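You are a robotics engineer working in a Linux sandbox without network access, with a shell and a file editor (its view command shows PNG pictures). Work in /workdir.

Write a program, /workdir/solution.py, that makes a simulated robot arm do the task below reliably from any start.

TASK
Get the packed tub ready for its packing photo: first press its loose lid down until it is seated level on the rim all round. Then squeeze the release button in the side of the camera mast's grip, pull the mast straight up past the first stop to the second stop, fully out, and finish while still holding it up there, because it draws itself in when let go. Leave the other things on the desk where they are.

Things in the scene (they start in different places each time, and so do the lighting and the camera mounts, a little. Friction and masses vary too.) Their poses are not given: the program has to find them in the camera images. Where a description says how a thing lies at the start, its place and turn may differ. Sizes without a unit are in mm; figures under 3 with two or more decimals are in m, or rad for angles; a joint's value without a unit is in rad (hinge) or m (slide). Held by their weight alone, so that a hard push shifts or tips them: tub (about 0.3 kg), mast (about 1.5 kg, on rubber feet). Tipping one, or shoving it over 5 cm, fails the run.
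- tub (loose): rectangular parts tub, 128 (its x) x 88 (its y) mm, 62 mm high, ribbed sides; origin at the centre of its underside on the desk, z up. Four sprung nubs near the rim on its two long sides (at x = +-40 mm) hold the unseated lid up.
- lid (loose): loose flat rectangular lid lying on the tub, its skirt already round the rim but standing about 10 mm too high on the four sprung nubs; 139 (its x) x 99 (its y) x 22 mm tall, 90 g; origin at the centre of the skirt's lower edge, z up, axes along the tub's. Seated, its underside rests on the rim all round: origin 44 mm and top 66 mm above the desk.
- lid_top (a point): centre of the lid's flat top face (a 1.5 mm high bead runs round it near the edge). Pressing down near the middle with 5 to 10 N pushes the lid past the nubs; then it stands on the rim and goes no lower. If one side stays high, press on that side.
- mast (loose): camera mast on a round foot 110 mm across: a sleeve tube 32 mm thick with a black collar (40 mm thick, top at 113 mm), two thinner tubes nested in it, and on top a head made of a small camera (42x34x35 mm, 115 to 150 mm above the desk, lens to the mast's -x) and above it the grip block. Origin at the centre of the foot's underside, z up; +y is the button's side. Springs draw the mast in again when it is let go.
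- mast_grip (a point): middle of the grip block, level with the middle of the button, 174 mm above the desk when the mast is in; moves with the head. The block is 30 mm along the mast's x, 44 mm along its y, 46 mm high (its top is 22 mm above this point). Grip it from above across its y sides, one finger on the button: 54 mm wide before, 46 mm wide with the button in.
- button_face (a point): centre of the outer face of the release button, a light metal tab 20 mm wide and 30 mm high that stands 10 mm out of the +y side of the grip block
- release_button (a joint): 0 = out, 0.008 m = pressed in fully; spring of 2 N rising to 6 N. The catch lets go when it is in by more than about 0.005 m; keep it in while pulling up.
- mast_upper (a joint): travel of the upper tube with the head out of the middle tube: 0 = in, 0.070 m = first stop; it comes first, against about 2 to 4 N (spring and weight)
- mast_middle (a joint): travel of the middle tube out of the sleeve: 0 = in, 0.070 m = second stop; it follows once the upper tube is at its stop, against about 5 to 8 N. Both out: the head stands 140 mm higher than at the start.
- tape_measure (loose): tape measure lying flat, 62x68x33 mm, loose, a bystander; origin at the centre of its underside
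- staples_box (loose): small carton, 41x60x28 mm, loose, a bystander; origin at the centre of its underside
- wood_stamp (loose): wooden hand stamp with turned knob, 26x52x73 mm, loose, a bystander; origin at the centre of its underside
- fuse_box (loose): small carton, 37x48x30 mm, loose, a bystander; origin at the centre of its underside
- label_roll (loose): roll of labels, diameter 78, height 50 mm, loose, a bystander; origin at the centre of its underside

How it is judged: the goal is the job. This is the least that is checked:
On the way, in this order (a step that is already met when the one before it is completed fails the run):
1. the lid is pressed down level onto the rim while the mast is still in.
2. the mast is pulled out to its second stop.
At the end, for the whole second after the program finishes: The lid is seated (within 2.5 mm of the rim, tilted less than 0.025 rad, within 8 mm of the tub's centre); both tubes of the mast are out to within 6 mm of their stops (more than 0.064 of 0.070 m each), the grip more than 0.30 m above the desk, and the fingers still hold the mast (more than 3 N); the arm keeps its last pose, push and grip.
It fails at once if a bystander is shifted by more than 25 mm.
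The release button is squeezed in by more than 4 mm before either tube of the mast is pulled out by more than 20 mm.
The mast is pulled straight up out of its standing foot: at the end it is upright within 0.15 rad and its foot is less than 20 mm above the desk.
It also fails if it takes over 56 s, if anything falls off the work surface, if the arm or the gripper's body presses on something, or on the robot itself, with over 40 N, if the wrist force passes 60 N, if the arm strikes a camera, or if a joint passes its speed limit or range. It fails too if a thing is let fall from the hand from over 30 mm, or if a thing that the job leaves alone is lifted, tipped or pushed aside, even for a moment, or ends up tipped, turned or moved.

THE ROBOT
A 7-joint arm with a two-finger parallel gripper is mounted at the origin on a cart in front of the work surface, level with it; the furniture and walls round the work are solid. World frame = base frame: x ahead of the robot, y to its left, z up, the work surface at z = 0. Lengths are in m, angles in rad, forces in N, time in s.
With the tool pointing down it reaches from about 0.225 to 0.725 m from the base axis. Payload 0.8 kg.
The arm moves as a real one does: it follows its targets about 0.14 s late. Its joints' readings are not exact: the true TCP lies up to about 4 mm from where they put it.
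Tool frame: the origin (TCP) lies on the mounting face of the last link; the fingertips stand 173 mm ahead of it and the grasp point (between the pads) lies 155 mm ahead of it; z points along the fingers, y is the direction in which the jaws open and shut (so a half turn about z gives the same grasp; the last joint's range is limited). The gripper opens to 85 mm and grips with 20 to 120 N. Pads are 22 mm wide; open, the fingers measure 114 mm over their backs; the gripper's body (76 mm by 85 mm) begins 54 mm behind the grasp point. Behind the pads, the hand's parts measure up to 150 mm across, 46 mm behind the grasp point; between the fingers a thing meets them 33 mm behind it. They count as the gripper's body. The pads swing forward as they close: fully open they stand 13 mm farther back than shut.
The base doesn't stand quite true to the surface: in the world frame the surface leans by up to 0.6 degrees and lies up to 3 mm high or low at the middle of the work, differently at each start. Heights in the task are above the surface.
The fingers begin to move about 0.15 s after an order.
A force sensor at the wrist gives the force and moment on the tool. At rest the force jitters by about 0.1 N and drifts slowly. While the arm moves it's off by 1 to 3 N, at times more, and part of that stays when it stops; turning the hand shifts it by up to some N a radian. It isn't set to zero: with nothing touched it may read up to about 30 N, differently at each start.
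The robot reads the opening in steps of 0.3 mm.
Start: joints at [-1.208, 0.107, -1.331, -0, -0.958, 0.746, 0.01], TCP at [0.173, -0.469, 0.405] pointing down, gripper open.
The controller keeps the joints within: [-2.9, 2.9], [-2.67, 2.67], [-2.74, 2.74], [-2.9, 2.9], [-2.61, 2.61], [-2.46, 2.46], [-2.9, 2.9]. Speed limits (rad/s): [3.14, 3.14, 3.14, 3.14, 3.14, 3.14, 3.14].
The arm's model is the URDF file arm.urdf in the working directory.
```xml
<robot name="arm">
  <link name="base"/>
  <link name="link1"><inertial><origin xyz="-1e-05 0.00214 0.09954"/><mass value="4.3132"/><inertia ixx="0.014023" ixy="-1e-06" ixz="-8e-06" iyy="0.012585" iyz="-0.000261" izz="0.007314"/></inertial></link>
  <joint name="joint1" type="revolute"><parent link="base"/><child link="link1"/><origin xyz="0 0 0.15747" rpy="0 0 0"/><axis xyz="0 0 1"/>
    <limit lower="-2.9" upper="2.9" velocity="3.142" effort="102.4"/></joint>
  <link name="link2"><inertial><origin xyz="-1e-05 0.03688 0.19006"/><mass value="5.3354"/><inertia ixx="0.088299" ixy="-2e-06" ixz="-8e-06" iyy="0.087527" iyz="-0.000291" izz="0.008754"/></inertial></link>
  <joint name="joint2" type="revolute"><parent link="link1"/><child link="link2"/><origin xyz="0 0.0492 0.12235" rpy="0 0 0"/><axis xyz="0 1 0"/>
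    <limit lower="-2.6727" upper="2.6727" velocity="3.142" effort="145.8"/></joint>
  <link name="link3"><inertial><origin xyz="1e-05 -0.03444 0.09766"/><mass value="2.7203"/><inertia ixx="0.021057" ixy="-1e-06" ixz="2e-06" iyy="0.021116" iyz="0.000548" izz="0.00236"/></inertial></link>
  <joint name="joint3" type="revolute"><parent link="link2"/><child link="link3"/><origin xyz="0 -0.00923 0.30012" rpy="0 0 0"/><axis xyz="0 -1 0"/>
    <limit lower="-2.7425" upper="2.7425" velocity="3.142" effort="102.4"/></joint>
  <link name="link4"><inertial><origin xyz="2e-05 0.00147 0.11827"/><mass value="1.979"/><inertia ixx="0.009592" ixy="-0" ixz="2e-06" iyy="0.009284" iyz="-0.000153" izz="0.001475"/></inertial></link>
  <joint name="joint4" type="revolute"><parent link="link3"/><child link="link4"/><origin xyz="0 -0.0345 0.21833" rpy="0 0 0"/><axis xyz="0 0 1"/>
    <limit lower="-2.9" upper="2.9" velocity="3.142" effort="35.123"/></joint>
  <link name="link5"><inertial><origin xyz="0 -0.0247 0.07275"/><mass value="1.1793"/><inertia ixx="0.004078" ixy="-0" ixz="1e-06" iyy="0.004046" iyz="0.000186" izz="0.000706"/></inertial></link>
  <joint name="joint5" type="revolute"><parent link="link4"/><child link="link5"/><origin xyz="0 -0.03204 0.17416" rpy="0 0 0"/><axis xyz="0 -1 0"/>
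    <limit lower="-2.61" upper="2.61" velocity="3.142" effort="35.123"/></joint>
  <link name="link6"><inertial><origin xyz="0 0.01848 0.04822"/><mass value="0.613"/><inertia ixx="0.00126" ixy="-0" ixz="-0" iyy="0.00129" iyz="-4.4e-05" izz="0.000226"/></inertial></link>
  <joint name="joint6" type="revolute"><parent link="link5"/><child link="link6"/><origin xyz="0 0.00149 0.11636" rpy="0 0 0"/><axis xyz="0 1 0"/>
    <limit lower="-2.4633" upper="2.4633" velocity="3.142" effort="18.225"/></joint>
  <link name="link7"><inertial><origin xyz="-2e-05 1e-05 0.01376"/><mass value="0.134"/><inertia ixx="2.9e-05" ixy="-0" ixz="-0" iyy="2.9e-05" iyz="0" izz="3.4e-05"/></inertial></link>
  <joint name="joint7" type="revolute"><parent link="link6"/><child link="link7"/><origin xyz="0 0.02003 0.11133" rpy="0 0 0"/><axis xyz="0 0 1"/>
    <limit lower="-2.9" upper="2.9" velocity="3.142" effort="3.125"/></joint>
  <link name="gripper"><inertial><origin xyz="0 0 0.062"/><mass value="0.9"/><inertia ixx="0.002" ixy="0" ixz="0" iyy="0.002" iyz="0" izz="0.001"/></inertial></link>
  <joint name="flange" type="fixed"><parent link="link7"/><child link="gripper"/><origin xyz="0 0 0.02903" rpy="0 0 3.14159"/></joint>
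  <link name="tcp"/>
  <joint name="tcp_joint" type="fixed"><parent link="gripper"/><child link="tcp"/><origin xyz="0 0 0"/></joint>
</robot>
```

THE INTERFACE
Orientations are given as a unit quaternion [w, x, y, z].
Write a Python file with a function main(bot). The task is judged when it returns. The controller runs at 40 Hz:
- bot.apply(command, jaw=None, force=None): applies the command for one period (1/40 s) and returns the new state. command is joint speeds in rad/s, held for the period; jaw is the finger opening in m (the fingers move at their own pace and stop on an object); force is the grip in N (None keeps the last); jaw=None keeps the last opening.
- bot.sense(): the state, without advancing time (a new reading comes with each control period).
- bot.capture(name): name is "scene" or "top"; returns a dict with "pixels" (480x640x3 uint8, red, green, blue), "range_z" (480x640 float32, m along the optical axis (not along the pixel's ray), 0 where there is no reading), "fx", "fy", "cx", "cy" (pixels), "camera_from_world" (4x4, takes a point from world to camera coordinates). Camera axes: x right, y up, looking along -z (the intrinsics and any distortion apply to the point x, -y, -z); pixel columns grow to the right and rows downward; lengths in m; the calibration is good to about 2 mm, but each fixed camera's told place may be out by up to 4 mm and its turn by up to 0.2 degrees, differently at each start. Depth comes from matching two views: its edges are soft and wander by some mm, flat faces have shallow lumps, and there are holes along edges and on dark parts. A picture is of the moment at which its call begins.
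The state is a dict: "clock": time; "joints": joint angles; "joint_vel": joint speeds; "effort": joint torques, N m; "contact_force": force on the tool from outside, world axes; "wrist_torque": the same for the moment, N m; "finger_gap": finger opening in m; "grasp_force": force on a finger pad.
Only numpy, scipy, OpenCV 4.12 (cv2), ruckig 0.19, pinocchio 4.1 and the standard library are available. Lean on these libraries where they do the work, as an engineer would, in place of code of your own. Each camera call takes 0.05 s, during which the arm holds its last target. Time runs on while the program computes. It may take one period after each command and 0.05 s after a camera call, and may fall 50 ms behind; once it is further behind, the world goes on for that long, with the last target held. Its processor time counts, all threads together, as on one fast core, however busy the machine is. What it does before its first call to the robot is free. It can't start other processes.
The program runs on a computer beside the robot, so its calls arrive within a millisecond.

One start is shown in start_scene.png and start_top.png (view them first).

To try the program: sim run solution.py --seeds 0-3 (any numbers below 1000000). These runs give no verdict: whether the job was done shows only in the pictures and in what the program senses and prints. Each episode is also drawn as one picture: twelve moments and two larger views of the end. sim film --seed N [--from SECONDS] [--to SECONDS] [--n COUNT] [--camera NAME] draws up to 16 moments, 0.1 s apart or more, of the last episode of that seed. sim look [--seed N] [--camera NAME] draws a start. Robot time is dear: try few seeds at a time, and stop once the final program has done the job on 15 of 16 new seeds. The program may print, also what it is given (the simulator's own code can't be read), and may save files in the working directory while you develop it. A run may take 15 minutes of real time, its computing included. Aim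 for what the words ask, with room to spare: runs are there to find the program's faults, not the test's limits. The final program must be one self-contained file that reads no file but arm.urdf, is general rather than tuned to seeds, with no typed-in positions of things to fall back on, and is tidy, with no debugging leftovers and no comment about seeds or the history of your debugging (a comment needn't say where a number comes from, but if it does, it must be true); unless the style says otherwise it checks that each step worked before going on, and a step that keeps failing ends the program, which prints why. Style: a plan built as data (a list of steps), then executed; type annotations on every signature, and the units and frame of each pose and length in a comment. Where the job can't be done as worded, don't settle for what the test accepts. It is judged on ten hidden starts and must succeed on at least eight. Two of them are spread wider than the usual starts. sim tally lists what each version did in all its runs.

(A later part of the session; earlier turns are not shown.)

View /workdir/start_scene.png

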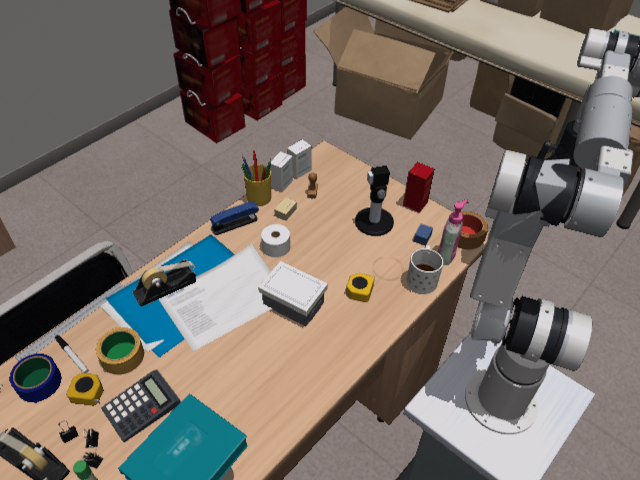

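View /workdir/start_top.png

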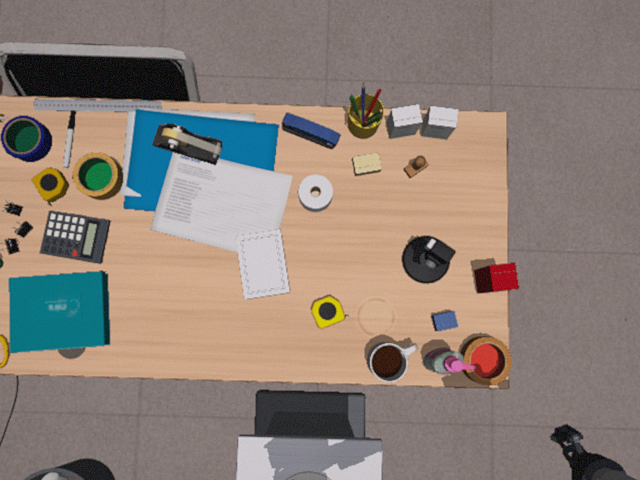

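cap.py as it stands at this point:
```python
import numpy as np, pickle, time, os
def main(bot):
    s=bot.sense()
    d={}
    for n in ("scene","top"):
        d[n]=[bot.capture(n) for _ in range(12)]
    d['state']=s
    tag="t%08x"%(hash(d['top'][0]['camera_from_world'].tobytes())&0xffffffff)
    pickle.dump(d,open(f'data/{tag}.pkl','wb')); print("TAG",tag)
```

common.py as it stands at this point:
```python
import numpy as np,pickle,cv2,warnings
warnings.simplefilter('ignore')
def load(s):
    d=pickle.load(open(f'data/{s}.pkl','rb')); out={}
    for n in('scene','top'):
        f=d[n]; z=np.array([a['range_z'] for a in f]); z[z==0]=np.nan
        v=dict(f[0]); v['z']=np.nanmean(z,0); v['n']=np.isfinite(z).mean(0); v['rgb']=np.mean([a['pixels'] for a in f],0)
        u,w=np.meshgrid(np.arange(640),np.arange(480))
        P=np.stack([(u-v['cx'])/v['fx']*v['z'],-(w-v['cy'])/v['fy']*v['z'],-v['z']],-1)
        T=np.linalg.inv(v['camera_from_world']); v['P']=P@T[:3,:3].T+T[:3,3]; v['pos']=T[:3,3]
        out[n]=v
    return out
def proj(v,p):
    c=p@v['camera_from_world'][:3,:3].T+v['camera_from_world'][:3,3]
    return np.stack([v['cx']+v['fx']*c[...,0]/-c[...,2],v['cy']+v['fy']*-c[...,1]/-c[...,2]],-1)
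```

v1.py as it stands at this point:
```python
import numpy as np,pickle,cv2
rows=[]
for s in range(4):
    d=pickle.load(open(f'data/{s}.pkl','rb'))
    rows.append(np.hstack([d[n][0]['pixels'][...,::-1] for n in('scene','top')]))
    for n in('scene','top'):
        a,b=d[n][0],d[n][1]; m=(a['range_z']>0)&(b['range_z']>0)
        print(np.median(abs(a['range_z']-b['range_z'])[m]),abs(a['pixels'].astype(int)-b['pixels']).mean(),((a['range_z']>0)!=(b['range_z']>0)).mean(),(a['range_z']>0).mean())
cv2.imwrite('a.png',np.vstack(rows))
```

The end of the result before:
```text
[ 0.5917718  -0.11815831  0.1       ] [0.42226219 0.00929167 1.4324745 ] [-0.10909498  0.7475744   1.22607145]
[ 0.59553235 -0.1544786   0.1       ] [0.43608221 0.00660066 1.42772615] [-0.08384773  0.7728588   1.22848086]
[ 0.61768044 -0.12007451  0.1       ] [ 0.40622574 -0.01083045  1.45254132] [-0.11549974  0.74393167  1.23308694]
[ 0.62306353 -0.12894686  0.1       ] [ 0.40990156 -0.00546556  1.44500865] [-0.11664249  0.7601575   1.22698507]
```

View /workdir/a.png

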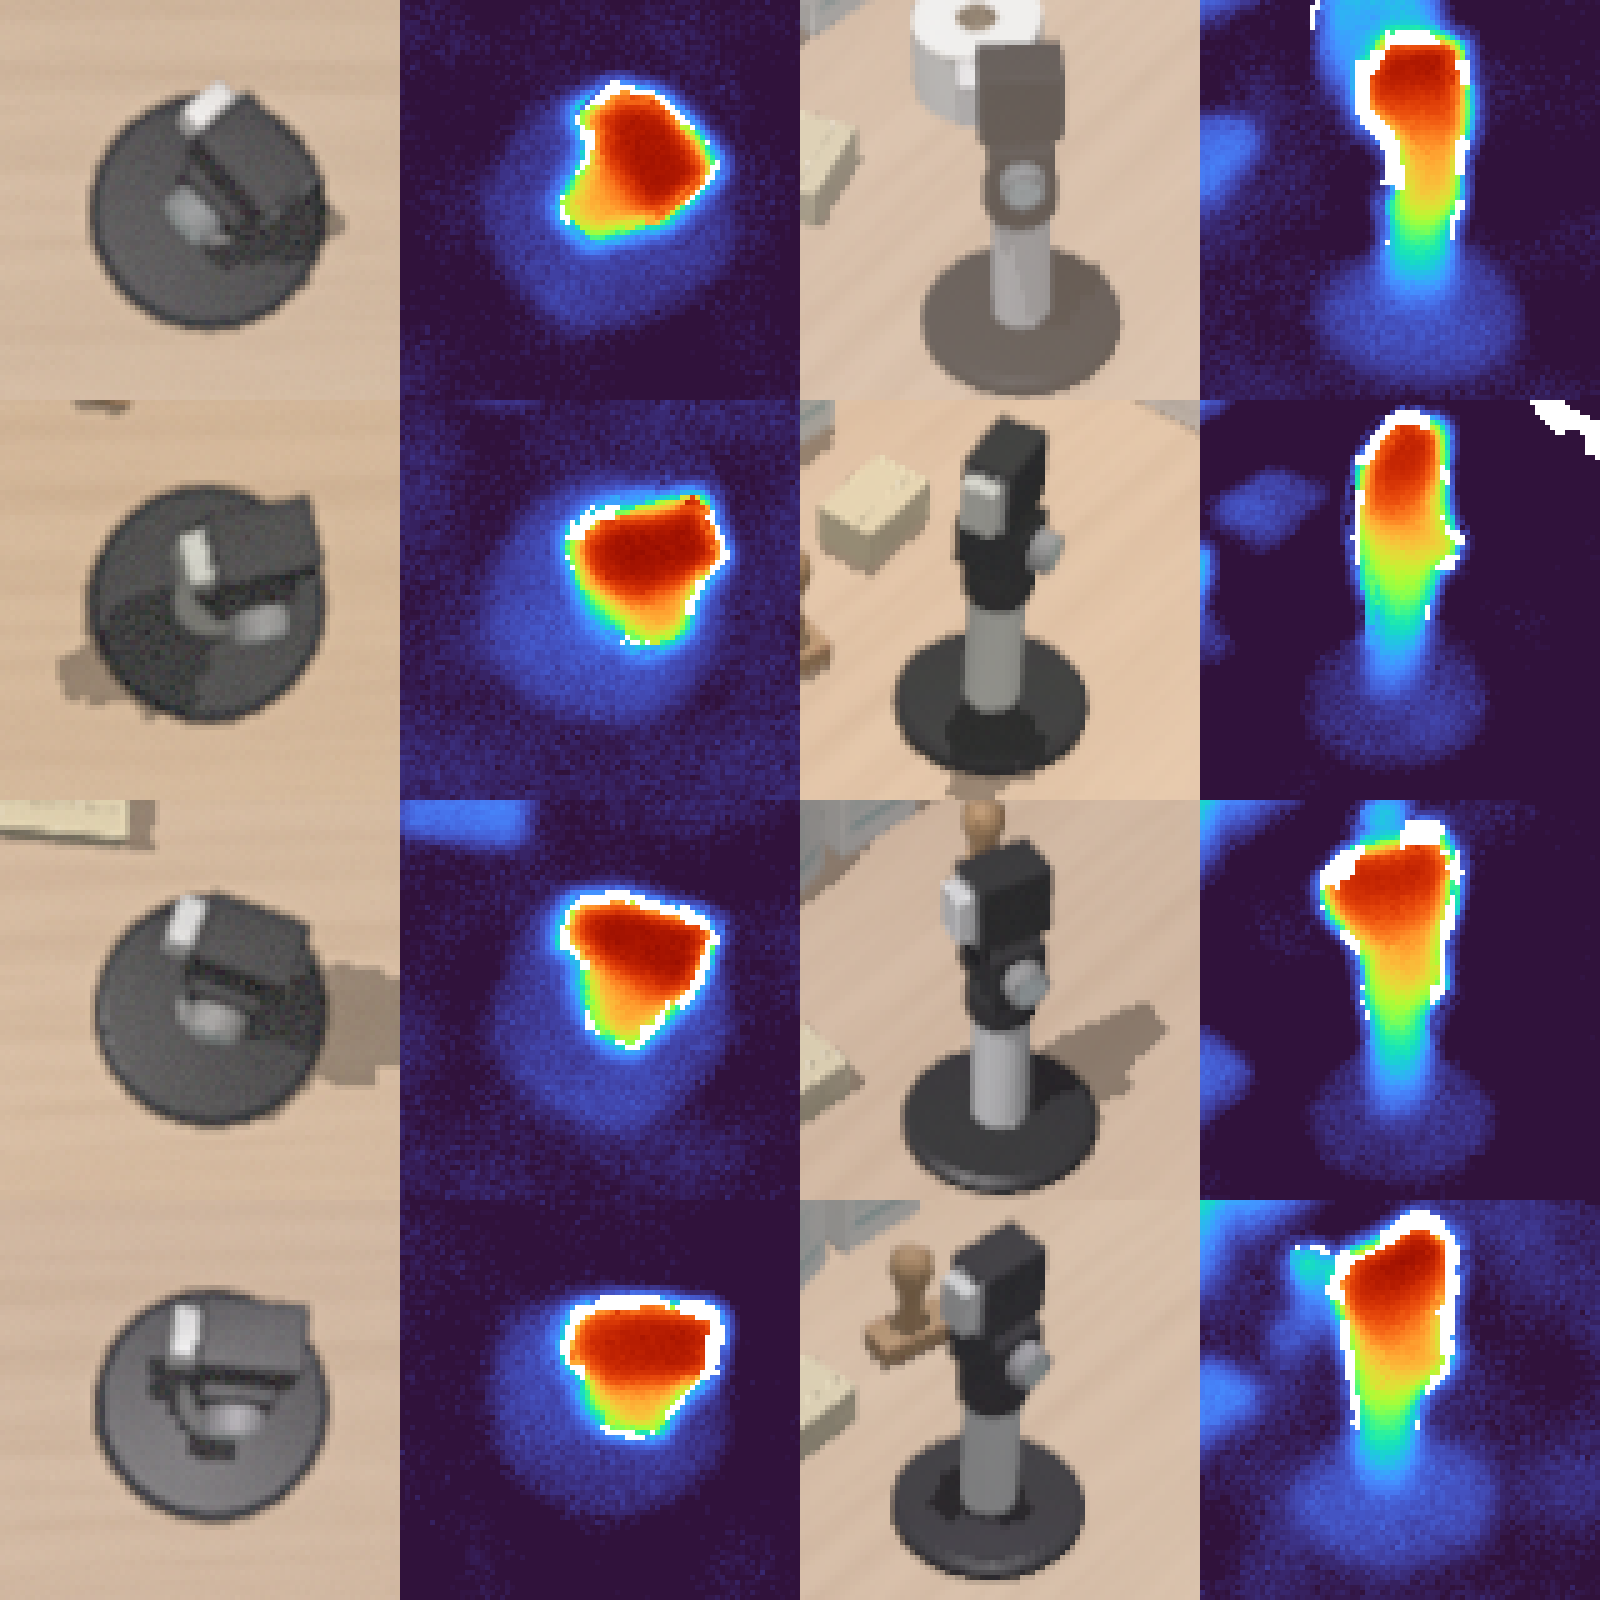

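```bash
cd /workdir; sed -i 's/range(12)/range(5)/' cap.py; sim run cap.py --seeds 4-11 | awk '/^seed/{s=$2; sub(":","",s)} /TAG/{system("mv data/"$2".pkl data/"s".pkl")}'; ls data
cat > v3.py <<'E'
from common import *
ims=[]
for s in range(4,12):
    d=load(s); ims.append(d['top']['rgb'][60:400,140:540,::-1].astype(np.uint8))
r=[]
for s in (4,5):
  d=load(s)
  for n in('top','scene'):
    h=d[n]['P'][...,2]; im=cv2.applyColorMap(np.clip((np.nan_to_num(h)+.015)/.03*255,0,255).astype(np.uint8),cv2.COLORMAP_TURBO); r.append(im[60:400,140:540])
cv2.imwrite('a.png',np.vstack([np.hstack(ims[:4]),np.hstack(ims[4:]),np.hstack(r)]))
for s in range(12):
    d=load(s); o=[]
    for n in('top','scene'):
        P=d[n]['P'].reshape(-1,3); P=P[(abs(P[:,2])<.02)&(P[:,0]>.25)&(P[:,0]<.8)&(abs(P[:,1])<.45)]
        A=np.c_[P[:,0]-.5,P[:,1],np.ones(len(P))]; m=np.ones(len(P),bool)
        for t in(.01,.006,.005,.005):
            c=np.linalg.lstsq(A[m],P[m,2])[0]; m=abs(A@c-P[:,2])<t
        o+=[*c*1000,np.std((A@c-P[:,2])[m])*1000]
    print(s,np.round(o,1))
E
python3 v3.py
```

View /workdir/a.png

```text
0.pkl
1.pkl
10.pkl
11.pkl
2.pkl
3.pkl
4.pkl
5.pkl
6.pkl
7.pkl
8.pkl
9.pkl
0 [ 6.2  8.7  1.   2.4  3.  10.9  4.2  2.4]
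1 [-3.7  4.9  6.   2.3  4.2  2.7 -4.   2.4]
2 [10.7 11.6  3.6  2.4 12.3  9.9 -2.1  2.4]
3 [14.3  2.3 -1.7  2.3 19.4  2.5  2.7  2.5]
4 [-5.  -0.4 -0.8  2.3  1.   0.5  7.4  2.4]
5 [ 2.7 11.2 -1.9  2.4  8.   7.8  5.7  2.4]
6 [1.8 3.2 9.9 2.3 0.9 2.8 9.2 2.3]
7 [13.6 12.5  3.6  2.3 11.4 10.2  1.6  2.5]
8 [-0.3  2.6 -3.3  2.3  7.8  1.7  2.8  2.4]
9 [-1.2 -0.6 -5.2  2.3  2.  -0.4 -3.1  2.4]
10 [-0.7 10.5  2.   2.4  5.2  7.4  1.2  2.4]
11 [ 7.7 -0.3 -3.7  2.3 11.8 -4.4 -0.2  2.3]
```

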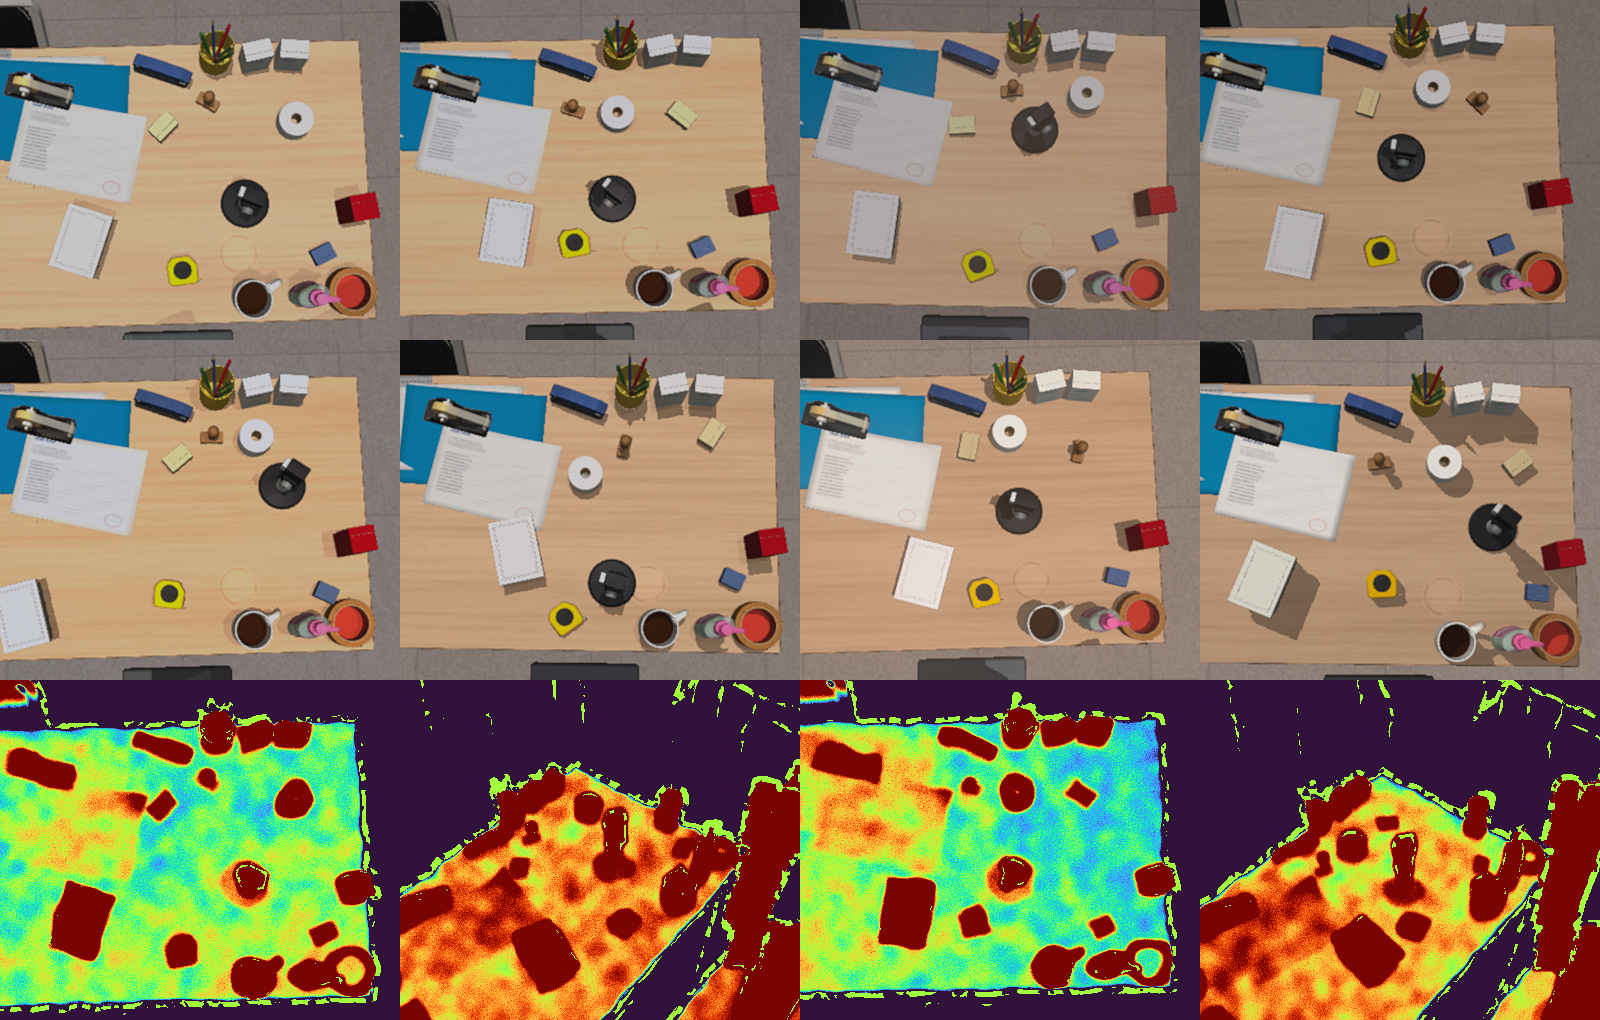

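```bash
cd /workdir; cat > part_head.py <<'E'
"""Seat the tub's lid, then pull the camera mast fully out and hold it there.

Units are m, rad, N and s. Frames:
  world  the robot's base frame
  desk   the world frame moved and tilted onto the desk top as one camera sees it
  lid    centre of the lid's top face, x along its length, z up
  mast   centre of the foot's underside, +y on the button's side, z up
  tool   the TCP, z along the fingers, y along the jaws' travel
"""
from __future__ import annotations

from dataclasses import dataclass
from typing import Any, Callable

import cv2
import numpy as np
import pinocchio as pin
from ruckig import InputParameter, Ruckig, Trajectory
from scipy.optimize import minimize

Array = np.ndarray
UP = np.array([0.0, 0.0, 1.0])

# The things (m).
LID_SIZE = (0.139, 0.099)       # lid x, y
LID_LOOSE_TOP = 0.076           # above the desk, standing on the nubs
LID_SEATED_TOP = 0.066          # above the desk, standing on the rim
FOOT_RADIUS = 0.055
GRIP_HEIGHT = 0.174             # middle of the button above the desk, mast in
HEAD_TOP = 0.196                # above the desk, mast in
WIDTH_BUTTON_OUT = 0.054        # across the grip block, mast y
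WIDTH_BUTTON_IN = 0.046
BLOCK_HALF_WIDTH = 0.022        # mast y
MAST_TRAVEL = 0.140             # both tubes together

# The robot.
DT = 1 / 40                     # s, control period
REACH = (0.2, 0.78)             # m from the base axis: where things are looked for
FINGERTIP = 0.173               # m, tool z, jaws shut
GRASP_POINT = 0.155             # m, tool z
JAW_OPEN = 0.085                # m


class StepFailed(Exception):
    """A step did not have the effect it should have."""


E
cat > part_vision.py <<'E'
# ---------------------------------------------------------------- perception

def turn_z(angle: float) -> Array:
    """Rotation matrix for `angle` (rad) about z."""
    return pin.rpy.rpyToMatrix(0.0, 0.0, angle)


def upright(x: float, y: float, z: float, yaw: float) -> pin.SE3:
    """Pose at (x, y, z) (m), turned by `yaw` (rad) about z, in the caller's frame."""
    return pin.SE3(turn_z(yaw), np.array([x, y, z], float))


def in_reach(points: Array) -> Array:
    """Which of the points (m, world or desk frame) lie over the arm's side of the desk."""
    radius = np.hypot(points[..., 0], points[..., 1])
    return (points[..., 0] > 0) & (radius > REACH[0]) & (radius < REACH[1])


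def fit_desk(points: Array, colour: Array) -> pin.SE3:
    """Desk frame in the world, from points (m, world) that have the desk's own hue."""
    near = in_reach(points) & (np.abs(points[..., 2]) < 0.025)
    if near.sum() < 2000:
        raise StepFailed("the desk is not in view")
    hue = colour[near] / (colour[near].sum(axis=1, keepdims=True) + 1.0)
    bare = points[near][np.linalg.norm(hue - np.median(hue, axis=0), axis=1) < 0.035]
    design = np.c_[bare[:, :2], np.ones(len(bare))]
    inliers = np.ones(len(bare), bool)
    for band in (0.010, 0.006, 0.006, 0.006):  # m
        plane = np.linalg.lstsq(design[inliers], bare[inliers, 2], rcond=None)[0]
        inliers = np.abs(design @ plane - bare[:, 2]) < band
    tilt = pin.Quaternion.FromTwoVectors(UP, np.array([-plane[0], -plane[1], 1.0]))
    return pin.SE3(tilt.matrix(), plane[2] * UP)


class View:
    """Several frames of one camera, averaged and referred to the desk."""

    def __init__(self, frames: list[dict[str, Any]]) -> None:
        first = frames[0]
        self.focal = np.array([first["fx"], first["fy"]])   # pixels
        self.centre = np.array([first["cx"], first["cy"]])  # pixels
        self.colour = np.mean([f["pixels"] for f in frames], axis=0, dtype=np.float32)
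        depths = np.array([f["range_z"] for f in frames])
        count = (depths > 0).sum(axis=0)
        depth = np.where(count > 0, depths.sum(axis=0) / np.maximum(count, 1), np.nan)
        rows, columns = np.indices(depth.shape)
        seen = self._rays(np.dstack([columns, rows])) * depth[..., None]  # m, camera frame
        camera = pin.SE3(np.array(first["camera_from_world"])).inverse()  # in the world
        world = seen[::2, ::2] @ camera.rotation.T + camera.translation
        self.desk = fit_desk(world, self.colour[::2, ::2])                # in the world
        self.camera = self.desk.inverse() * camera                        # in the desk frame
        self.points = seen @ self.camera.rotation.T + self.camera.translation  # m, desk frame

    def _rays(self, pixels: Array) -> Array:
        """Camera-frame rays of unit depth through (column, row) pixels."""
        xy = (pixels - self.centre) / self.focal
        return np.stack([xy[..., 0], -xy[..., 1], -np.ones(xy.shape[:-1])], axis=-1)

    def project(self, points: Array) -> Array:
        """(column, row) pixels of points (m, desk frame)."""
        local = (points - self.camera.translation) @ self.camera.rotation
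        return self.centre + self.focal * local[..., :2] * [1, -1] / -local[..., 2:]

    def on_level(self, pixels: Array, height: float) -> Array:
        """Where (column, row) pixels meet the level `height` (m): x, y (m, desk frame)."""
        rays = self._rays(pixels) @ self.camera.rotation.T
        origin = self.camera.translation
        return origin[:2] + rays[:, :2] * (height - origin[2]) / rays[:, 2:]

    def patches(self, low: float, high: float, opening: int) -> list[Array]:
        """(column, row) pixels of each patch from `low` to `high` (m) above the desk."""
        height = self.points[..., 2]
        mask = ((height > low) & (height < high) & in_reach(self.points)).astype(np.uint8)
        mask = cv2.morphologyEx(mask, cv2.MORPH_CLOSE, np.ones((3, 3), np.uint8))
        disc = cv2.getStructuringElement(cv2.MORPH_ELLIPSE, (opening, opening))
        count, labels = cv2.connectedComponents(cv2.morphologyEx(mask, cv2.MORPH_OPEN, disc))
        return [np.argwhere(labels == label)[:, ::-1] for label in range(1, count)]


def find_lid(top: View) -> pin.SE3:
    """Lid frame in the world: the patch at the lid's height that has the lid's outline."""
    best_error, best = 0.030, None  # m, summed error of length and width
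    for pixels in top.patches(LID_SEATED_TOP - 0.010, LID_LOOSE_TOP + 0.020, opening=13):
        outline = top.on_level(pixels, LID_LOOSE_TOP)
        # The variance across a filled rectangle is its side squared over 12.
        variance, axes = np.linalg.eigh(np.cov(outline.T))
        error = np.abs(np.sqrt(12 * variance[::-1]) - LID_SIZE).sum()
        if error < best_error:
            yaw = np.arctan2(axes[1, 1], axes[0, 1])
            best_error, best = error, upright(*outline.mean(axis=0), LID_LOOSE_TOP, yaw)
    if best is None:
        raise StepFailed("no lid in the top view")
    return top.desk * best


def box(x: tuple[float, float], y: tuple[float, float], z: tuple[float, float]) -> Array:
    """Corners of a box with the given extents (m, mast frame)."""
    return np.array([[i, j, k] for i in x for j in y for k in z])


def drum(radius: float, z: tuple[float, float]) -> Array:
    """Rim points of an upright cylinder on the mast's axis (m, mast frame)."""
    angles = np.linspace(0, 2 * np.pi, 40, endpoint=False)
    return np.array([[radius * np.cos(a), radius * np.sin(a), k] for a in angles for k in z])


def mast_parts() -> dict[str, Array]:
    """The mast as convex parts (m, mast frame); foot and lens sizes are estimates."""
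    return {
        "foot": drum(FOOT_RADIUS, (0.002, 0.012)),
        "sleeve": drum(0.016, (0.012, 0.100)),
        "collar": drum(0.020, (0.097, 0.113)),
        "camera": box((-0.021, 0.021), (-0.017, 0.017), (0.115, 0.150)),
        "lens": drum(0.012, (-0.032, -0.021))[:, ::-1] + [0.0, 0.0, 0.132],
        "block": box((-0.015, 0.015), (-0.022, 0.022), (0.150, HEAD_TOP)),
        "block top": box((-0.015, 0.015), (-0.022, 0.022), (HEAD_TOP, HEAD_TOP)),
        "button": box((-0.010, 0.010), (0.022, 0.032), (0.159, 0.189)),
        "button top": box((-0.010, 0.010), (0.022, 0.032), (0.189, 0.189)),
    }


class MastMatcher:
    """Compares a drawing of the mast with one view, whatever the lighting."""

    HALF = 48   # pixels, half the side of the compared window
    FINE = 4    # drawing's pixels to one of the picture

    def __init__(self, view: View, near: Array) -> None:
        """`near` is the mast's rough x, y (m, desk frame)."""
        self.view, self.parts = view, mast_parts()
        middle = np.round(view.project(np.r_[near, HEAD_TOP / 2]))
        self.corner = middle - self.HALF
        side = 2 * self.HALF + 1
        window = cv2.getRectSubPix(view.colour, (side, side), tuple(middle))
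        self.side, self.target = side, np.sqrt(window).reshape(-1, 3)

    def mismatch(self, pose: Array) -> float:
        """Share of the colour variance left unexplained by pose x, y (m, desk), yaw (rad)."""
        frame = upright(pose[0], pose[1], 0.0, pose[2])
        eye = frame.actInv(self.view.camera.translation)
        camera = ["camera", "lens"][::1 if eye[0] < -0.021 else -1]
        grip = [["block", "block top"], ["button", "button top"]][::1 if eye[1] > 0.022 else -1]
        order = ["foot", "sleeve", "collar", *camera, *grip[0], *grip[1]]
        canvas = np.zeros((self.side * self.FINE,) * 2, np.uint8)
        for label, name in enumerate(order, start=1):
            pixels = self.view.project(self.parts[name] @ frame.rotation.T + frame.translation)
            fine = (pixels - self.corner + 0.5) * self.FINE - 0.5
            hull = cv2.convexHull(np.round(fine * 16).astype(np.int32))
            cv2.fillConvexPoly(canvas, hull, label, shift=4)
        cover = np.array([
            cv2.resize(cv2.compare(canvas, label, cv2.CMP_EQ), (self.side, self.side),
                       interpolation=cv2.INTER_AREA).ravel()
            for label in range(len(order) + 1)], float) / 255
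        # Each part, and the background, takes the colour that suits it best.
        colours = np.linalg.solve(cover @ cover.T + 1e-3 * np.eye(len(cover)), cover @ self.target)
        return float(np.mean((cover.T @ colours - self.target) ** 2) / self.target.var(axis=0).mean())

    def refine(self, pose: Array) -> tuple[float, Array]:
        """Mismatch and best pose near `pose`: x, y (m, desk frame), yaw (rad)."""
        steps = np.array([0.004, 0.004, 0.15])
        fit = minimize(lambda u: self.mismatch(pose + u * steps), np.zeros(3), method="Nelder-Mead",
                       options={"initial_simplex": np.vstack([np.zeros(3), np.eye(3)]),
                                "xatol": 0.05, "maxfev": 90})
        return float(fit.fun), pose + fit.x * steps


def find_mast_head(top: View) -> Array:
    """Rough x, y (m, desk frame) of the head: a patch at its height above a dark round foot."""
    brightness = top.colour.max(axis=2)
    desk = np.median(brightness[in_reach(top.points) & (np.abs(top.points[..., 2]) < 0.005)])
    best_share, best = 0.5, None
    for pixels in top.patches(HEAD_TOP - 0.025, HEAD_TOP + 0.025, opening=5):
        centre = top.on_level(pixels, HEAD_TOP).mean(axis=0)
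        ring = top.project(drum(0.75 * FOOT_RADIUS, (0.01, 0.01)) + np.r_[centre, 0.0])
        columns, rows = np.clip(np.round(ring), 0, np.array(brightness.shape[::-1]) - 1).astype(int).T
        share = np.mean(brightness[rows, columns] < 0.6 * desk)
        if share > best_share:
            best_share, best = share, centre
    if best is None:
        raise StepFailed("no mast in the top view")
    return best


def find_mast(top: View, scene: View) -> pin.SE3:
    """Mast frame in the world. The top view gives the pose; the side view refines the turn."""
    near = find_mast_head(top)
    matcher = MastMatcher(top, near)
    _, pose = matcher.refine(np.r_[near, 0.0])
    turns = [np.r_[pose[:2], yaw] for yaw in np.linspace(-np.pi, np.pi, 36, endpoint=False)]
    m, pose = matcher.refine(min(turns, key=matcher.mismatch))
    ms, side_pose = MastMatcher(scene, near).refine(pose)
    print("DBG", np.round([m, ms], 3), np.round(pose, 4), np.round(side_pose - pose, 4), np.round(near - pose[:2], 4), np.round(sorted(map(matcher.mismatch, turns))[:8], 3))
    find_mast.dbg = (pose, side_pose)
    return top.desk * upright(pose[0], pose[1], 0.0, pose[2])


E
cat part_head.py part_vision.py > vis.py
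cat > v4.py <<'E'
import vis,pickle,time,numpy as np,cv2
ims=[]
for s in range(12):
    d=pickle.load(open(f'data/{s}.pkl','rb')); t=time.process_time()
    top,sc=vis.View(d['top']),vis.View(d['scene']); lid=vis.find_lid(top); m=vis.find_mast(top,sc)
    print(s,round(time.process_time()-t,2),lid.translation.round(4),(top.desk.rotation[:,2]*1000).round(1),(sc.desk.rotation[:,2]*1000).round(1))
    r=[]
    for v,p in zip((top,sc),vis.find_mast.dbg):
        c=v.project(np.r_[p[:2],.1]).astype(int)-40; im=cv2.resize((255*(v.colour[c[1]:c[1]+80,c[0]:c[0]+80,::-1]/255)**.6).astype(np.uint8),None,fx=4,fy=4,interpolation=cv2.INTER_CUBIC)
        f=vis.upright(p[0],p[1],0,p[2])
        for n,pt in vis.mast_parts().items():
            if n in('foot','lens','block top','button top','sleeve'):
                cv2.polylines(im,[cv2.convexHull(((v.project(pt@f.rotation.T+f.translation)-c+.5)*4-.5).round().astype(np.int32))],True,(0,255,0))
        r.append(im)
    l=top.desk.inverse()*lid; c=top.project(l.translation).astype(int)-53
    im=cv2.resize(top.colour[c[1]:c[1]+106,c[0]:c[0]+106,::-1].astype(np.uint8),(320,320))
    pt=vis.box((-.0695,.0695),(-.0495,.0495),(0,0))
    cv2.polylines(im,[cv2.convexHull(((top.project(pt@l.rotation.T+l.translation)-c+.5)*320/106-.5).round().astype(np.int32))],True,(0,0,255))
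    ims.append(np.hstack(r+[im]))
cv2.imwrite('a.png',np.vstack([np.hstack(ims[i:i+2]) for i in range(0,12,2)]))
E
OMP_NUM_THREADS=1 python3 v4.py
```

View /workdir/a.png

```text
DBG [0.042 0.185] [ 0.5999 -0.1289 -0.8275] [-0.0123  0.0037 -0.0197] [-0.0011  0.0035] [0.045 0.056 0.061 0.085 0.085 0.094 0.094 0.096]
0 0.97 [0.4696 0.1381 0.0773] [ 1.0e-01 -5.8e+00  1.0e+03] [   4.7   -8.6 1000. ]
DBG [0.098 0.192] [ 0.6062 -0.1665  0.2135] [ 0.0068 -0.0037  0.0921] [-0.0043  0.0055] [0.099 0.116 0.123 0.141 0.142 0.142 0.143 0.145]
1 0.98 [0.4835 0.1732 0.082 ] [   8.6   -1.8 1000. ] [   1.8   -1.6 1000. ]
DBG [0.151 0.222] [ 0.6294 -0.1309 -0.3893] [-0.0048  0.0073 -0.0419] [-0.003   0.0032] [0.153 0.159 0.179 0.181 0.193 0.2   0.2   0.202]
2 0.87 [0.4595 0.2181 0.0806] [  -4.6   -8.3 1000. ] [  -2.7   -8.3 1000. ]
DBG [0.128 0.223] [ 0.6374 -0.1395 -0.1046] [0.0012 0.0059 0.0604] [-0.0051  0.0037] [0.136 0.142 0.167 0.181 0.191 0.197 0.198 0.2  ]
3 0.9 [0.3895 0.1906 0.0731] [-8.5e+00 -4.0e-01  1.0e+03] [-1.120e+01 -4.000e-01  9.999e+02]
DBG [0.036 0.263] [ 0.528  -0.1569 -0.3864] [ 0.0034  0.0023 -0.0277] [-0.0015  0.008 ] [0.038 0.051 0.064 0.066 0.07  0.073 0.074 0.081]
4 0.85 [0.4543 0.2042 0.0745] [ 10.6   3.3 999.9] [   6.3    1.4 1000. ]
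DBG [0.219 0.121] [ 0.5258 -0.0781 -0.6478] [ 0.0017  0.0047 -0.0973] [-0.0014  0.0041] [0.222 0.235 0.242 0.243 0.249 0.252 0.253 0.254]
5 0.95 [0.4507 0.1556 0.0751] [   2.7   -8.4 1000. ] [ 4.0e-01 -5.9e+00  1.0e+03]
DBG [0.198 0.34 ] [ 0.6756 -0.1334  0.6045] [0.001  0.0063 0.04  ] [-0.0066  0.0038] [0.205 0.206 0.23  0.232 0.239 0.243 0.244 0.244]
6 0.94 [0.4511 0.2188 0.086 ] [   4.    -1.1 1000. ] [ 4.7e+00 -8.0e-01  1.0e+03]
DBG [0.071 0.291] [ 0.6038 -0.0753 -0.1768] [-0.0063  0.0023  0.07  ] [-0.0033  0.003 ] [0.072 0.089 0.096 0.1   0.102 0.111 0.112 0.116]
7 0.9 [0.4185 0.1569 0.0801] [ -8.1 -10.  999.9] [  -3.8   -8.1 1000. ]
DBG [0.122 0.265] [ 0.6475 -0.251  -0.6044] [ 0.0056  0.0018 -0.0996] [-0.0003  0.0069] [0.127 0.129 0.15  0.157 0.157 0.165 0.172 0.175]
8 0.86 [0.3686 0.3364 0.073 ] [5.3e+00 2.0e-01 1.0e+03] [  -1.1    1.3 1000. ]
DBG [0.421 0.149] [ 0.4264 -0.0591 -0.292 ] [-0.0059  0.0014  0.0559] [-0.0028  0.0018] [0.423 0.43  0.431 0.438 0.439 0.441 0.446 0.448]
9 0.87 [0.4963 0.156  0.0698] [   6.3    3.8 1000. ] [   4.2    2.2 1000. ]
DBG [0.05 0.13] [ 0.5806 -0.1141 -0.3019] [ 0.0003 -0.0004 -0.0534] [-0.0001  0.0022] [0.053 0.065 0.076 0.077 0.081 0.093 0.094 0.097]
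10 0.9 [0.4449 0.1035 0.0789] [   5.4   -8.3 1000. ] [   1.1   -6.1 1000. ]
DBG [0.159 0.389] [ 0.5704 -0.2538 -0.6664] [-0.0003  0.0044 -0.0959] [0.0005 0.0084] [0.162 0.177 0.181 0.197 0.205 0.209 0.213 0.214]
11 0.83 [0.4465 0.252  0.0708] [  -2.     3.7 1000. ] [  -5.     6.4 1000. ]
```

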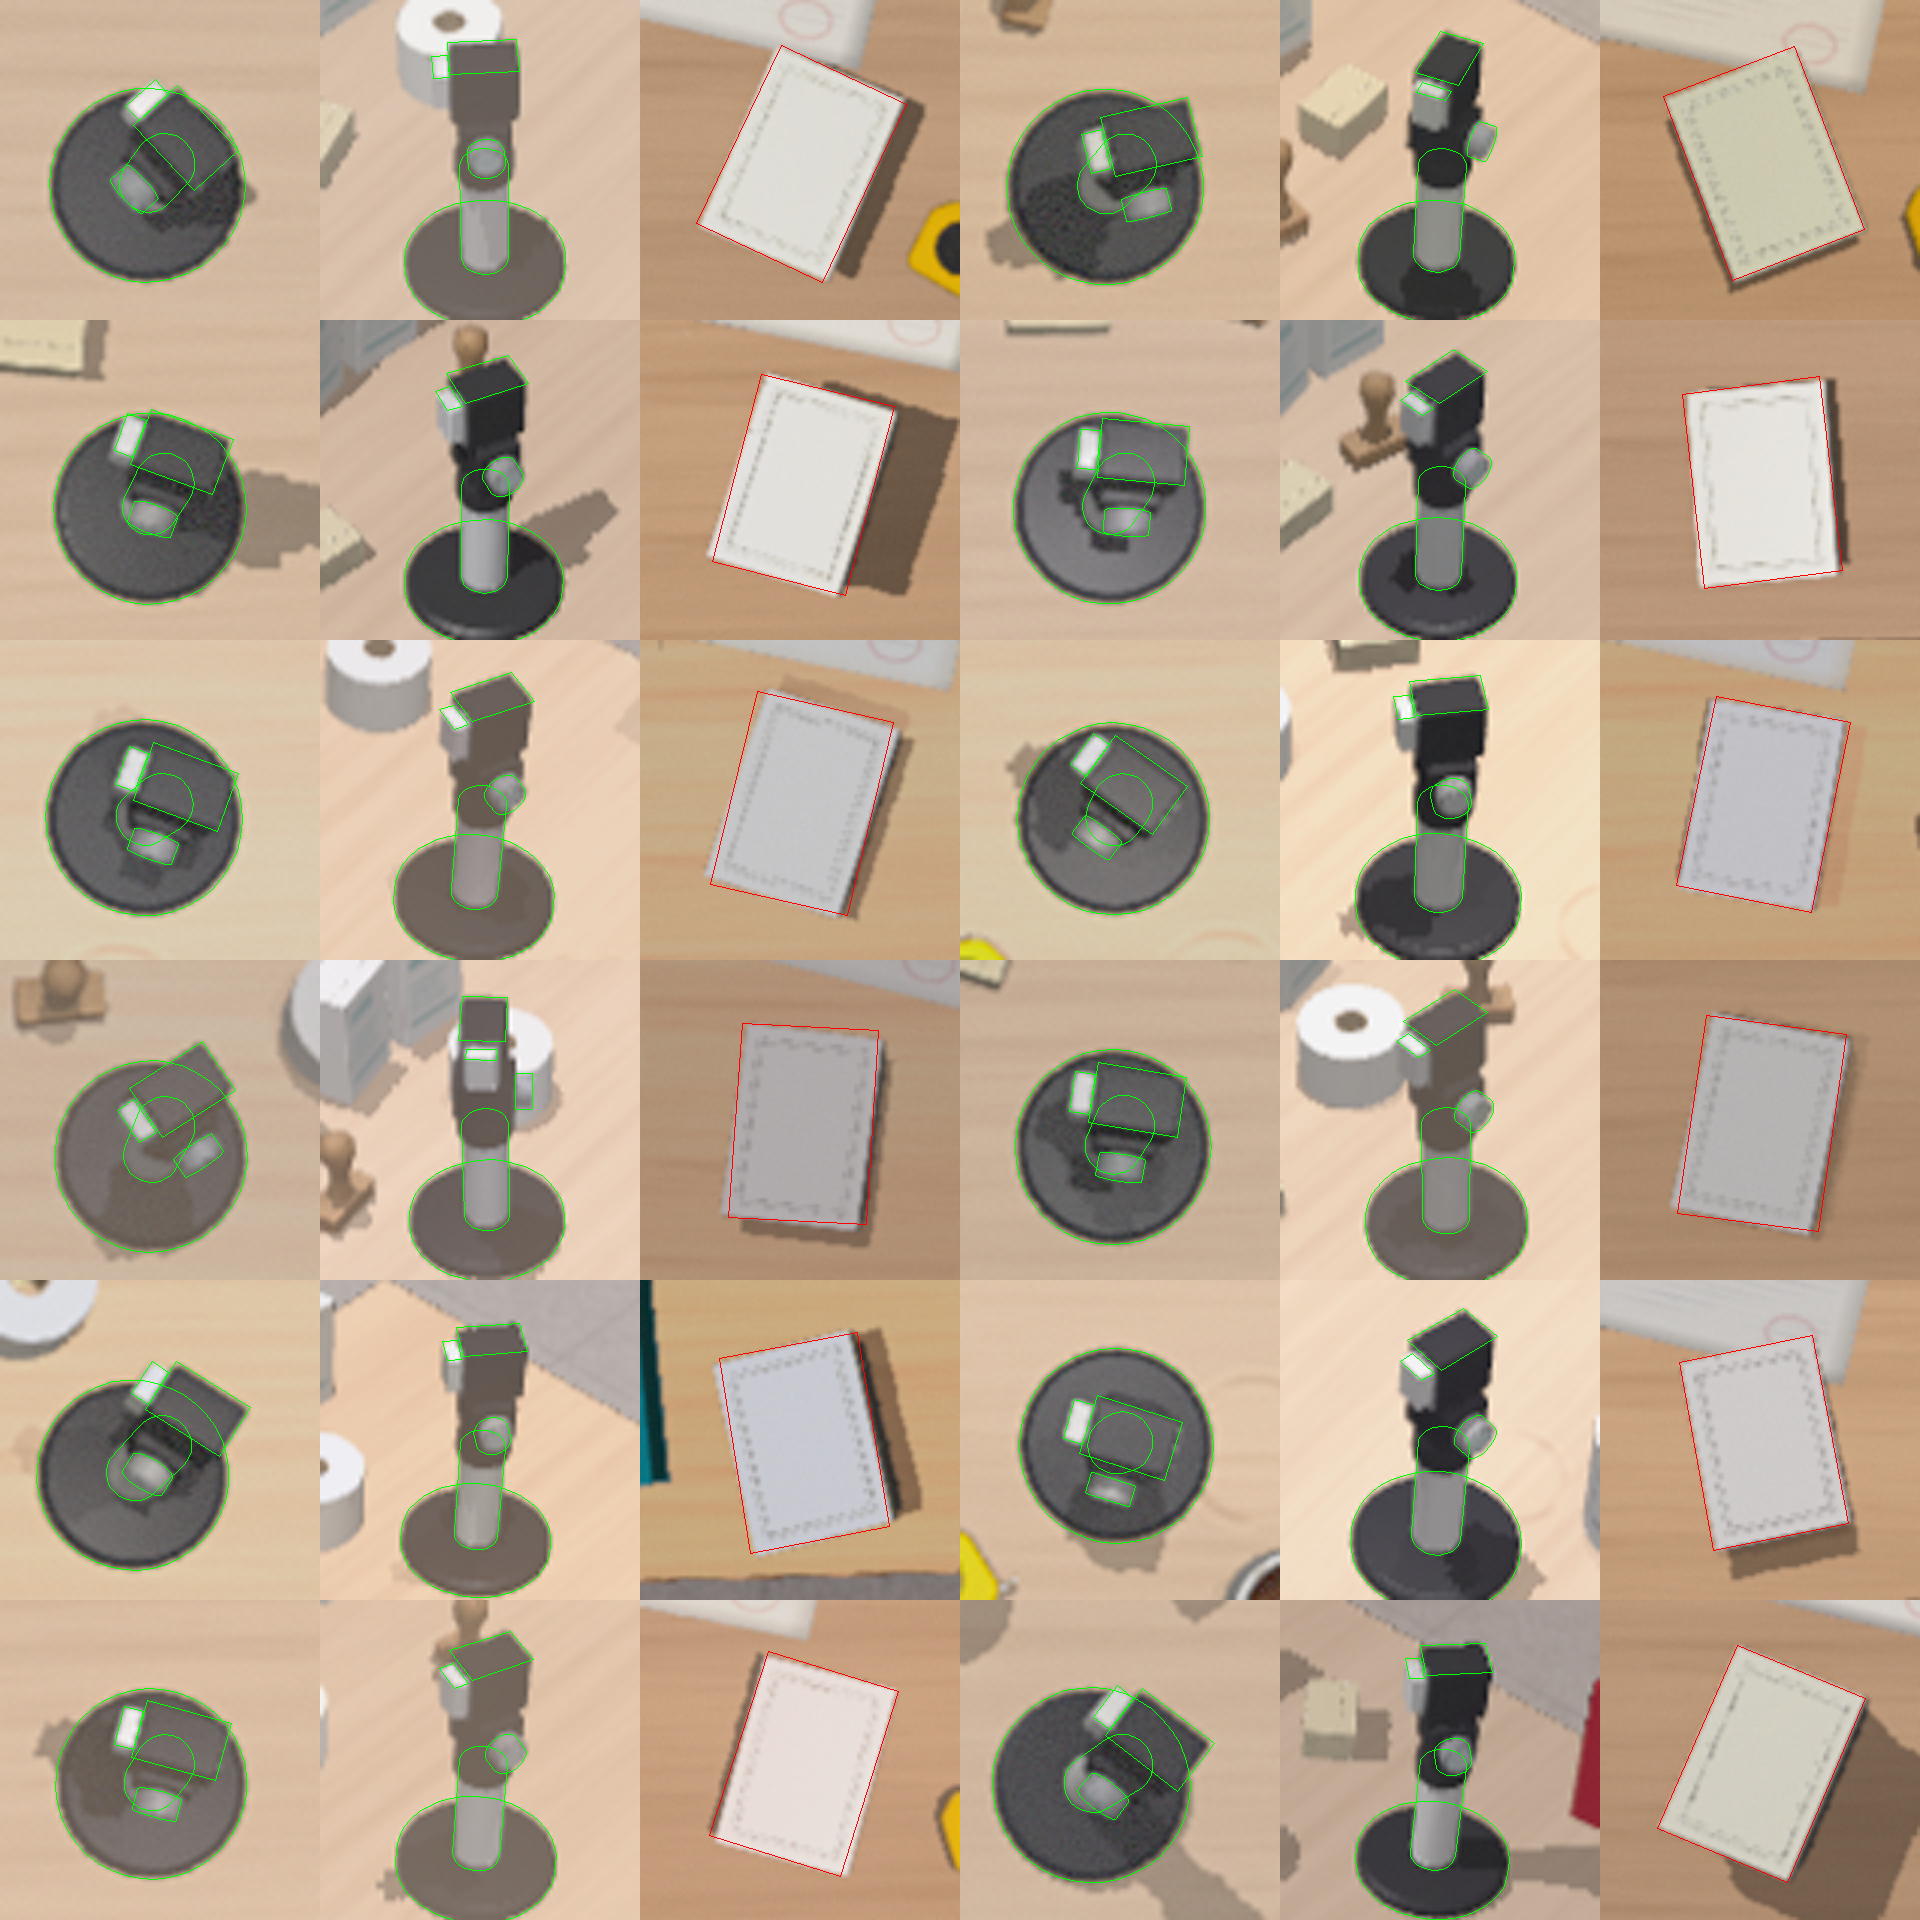

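```bash
cd /workdir; cat > v5.py <<'E'
import vis,pickle,time,numpy as np,cv2
from vis import *
cv2.setNumThreads(1)
M=[]
for s in range(12):
    d=pickle.load(open(f'data/{s}.pkl','rb'))
    top,sc=View(d['top']),View(d['scene']); find_mast(top,sc)
    for v,p in zip((top,sc),find_mast.dbg): M.append([MastMatcher(v,p[:2]),p])
def parts(p):
    p=p/1000; P=mast_parts()
    P['foot']=drum(.055,(p[0],p[1])); P['sleeve']=drum(.016,(p[1],.1)); P['collar']=drum(.02,(p[2],.113))
    P['lens']=drum(p[3],(-p[4],-p[5]))[:,::-1]+[0,0,p[6]]
    P['camera']=box((-p[7],p[8]),(-p[9],p[9]),(.115,.15))
    return P
p=np.array([2,12,97,12,32,21,132,21,21,17.])
def cost(p):
    P=parts(p);c=0
    for m,q in M: m.parts=P; c+=m.mismatch(q)*m.target.var(0).mean()
    return c
for it in range(4):
    best=cost(p)
    for st in (2,1,.5):
        for i in range(len(p)):
            for sg in(1,-1):
                while True:
                    q=p.copy();q[i]+=sg*st;c=cost(q)
                    if c<best: best,p=c,q
                    else: break
    cost(p)
    for e in M: e[1]=e[0].refine(e[1])[1]
    print(p,best,np.round([M[i+1][1][2]-M[i][1][2] for i in range(0,24,2)],3), np.round([M[i][1][2] for i in range(0,24,2)],3))
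E
OMP_NUM_THREADS=1 python3 v5.py | grep -v DBG
```

```text
[  3.5   6.5  97.   11.   31.5  20.5 134.   19.   18.5  16. ] 26.891354 [-0.012  0.094 -0.007  0.055 -0.004 -0.064  0.001  0.005 -0.053  0.061
 -0.027  0.009] [-0.829  0.202 -0.376 -0.097 -0.381 -0.648  0.611 -0.166 -0.61  -0.294
 -0.298 -0.697]
[  3.5   6.5  97.   10.5  31.5  20.5 134.   19.5  19.5  15. ] 26.717958 [-0.011  0.074 -0.009  0.051 -0.002 -0.037  0.024  0.005 -0.025  0.06
 -0.026 -0.005] [-0.83   0.202 -0.376 -0.097 -0.379 -0.648  0.611 -0.167 -0.614 -0.293
 -0.296 -0.68 ]
[  3.5   6.5  97.   10.5  31.5  20.5 134.   19.5  19.5  15. ] 26.688423 [-0.008  0.053 -0.009  0.051  0.016 -0.037  0.025  0.005 -0.023  0.058
 -0.026 -0.005] [-0.833  0.202 -0.376 -0.097 -0.378 -0.648  0.611 -0.167 -0.614 -0.291
 -0.296 -0.679]
[  3.5   6.5  97.   10.5  31.5  20.5 134.   19.5  19.5  15. ] 26.68518 [-0.008  0.057 -0.009  0.051  0.016 -0.037  0.025  0.005 -0.024  0.06
 -0.026 -0.001] [-0.834  0.202 -0.376 -0.097 -0.378 -0.648  0.611 -0.167 -0.614 -0.293
 -0.296 -0.683]
```

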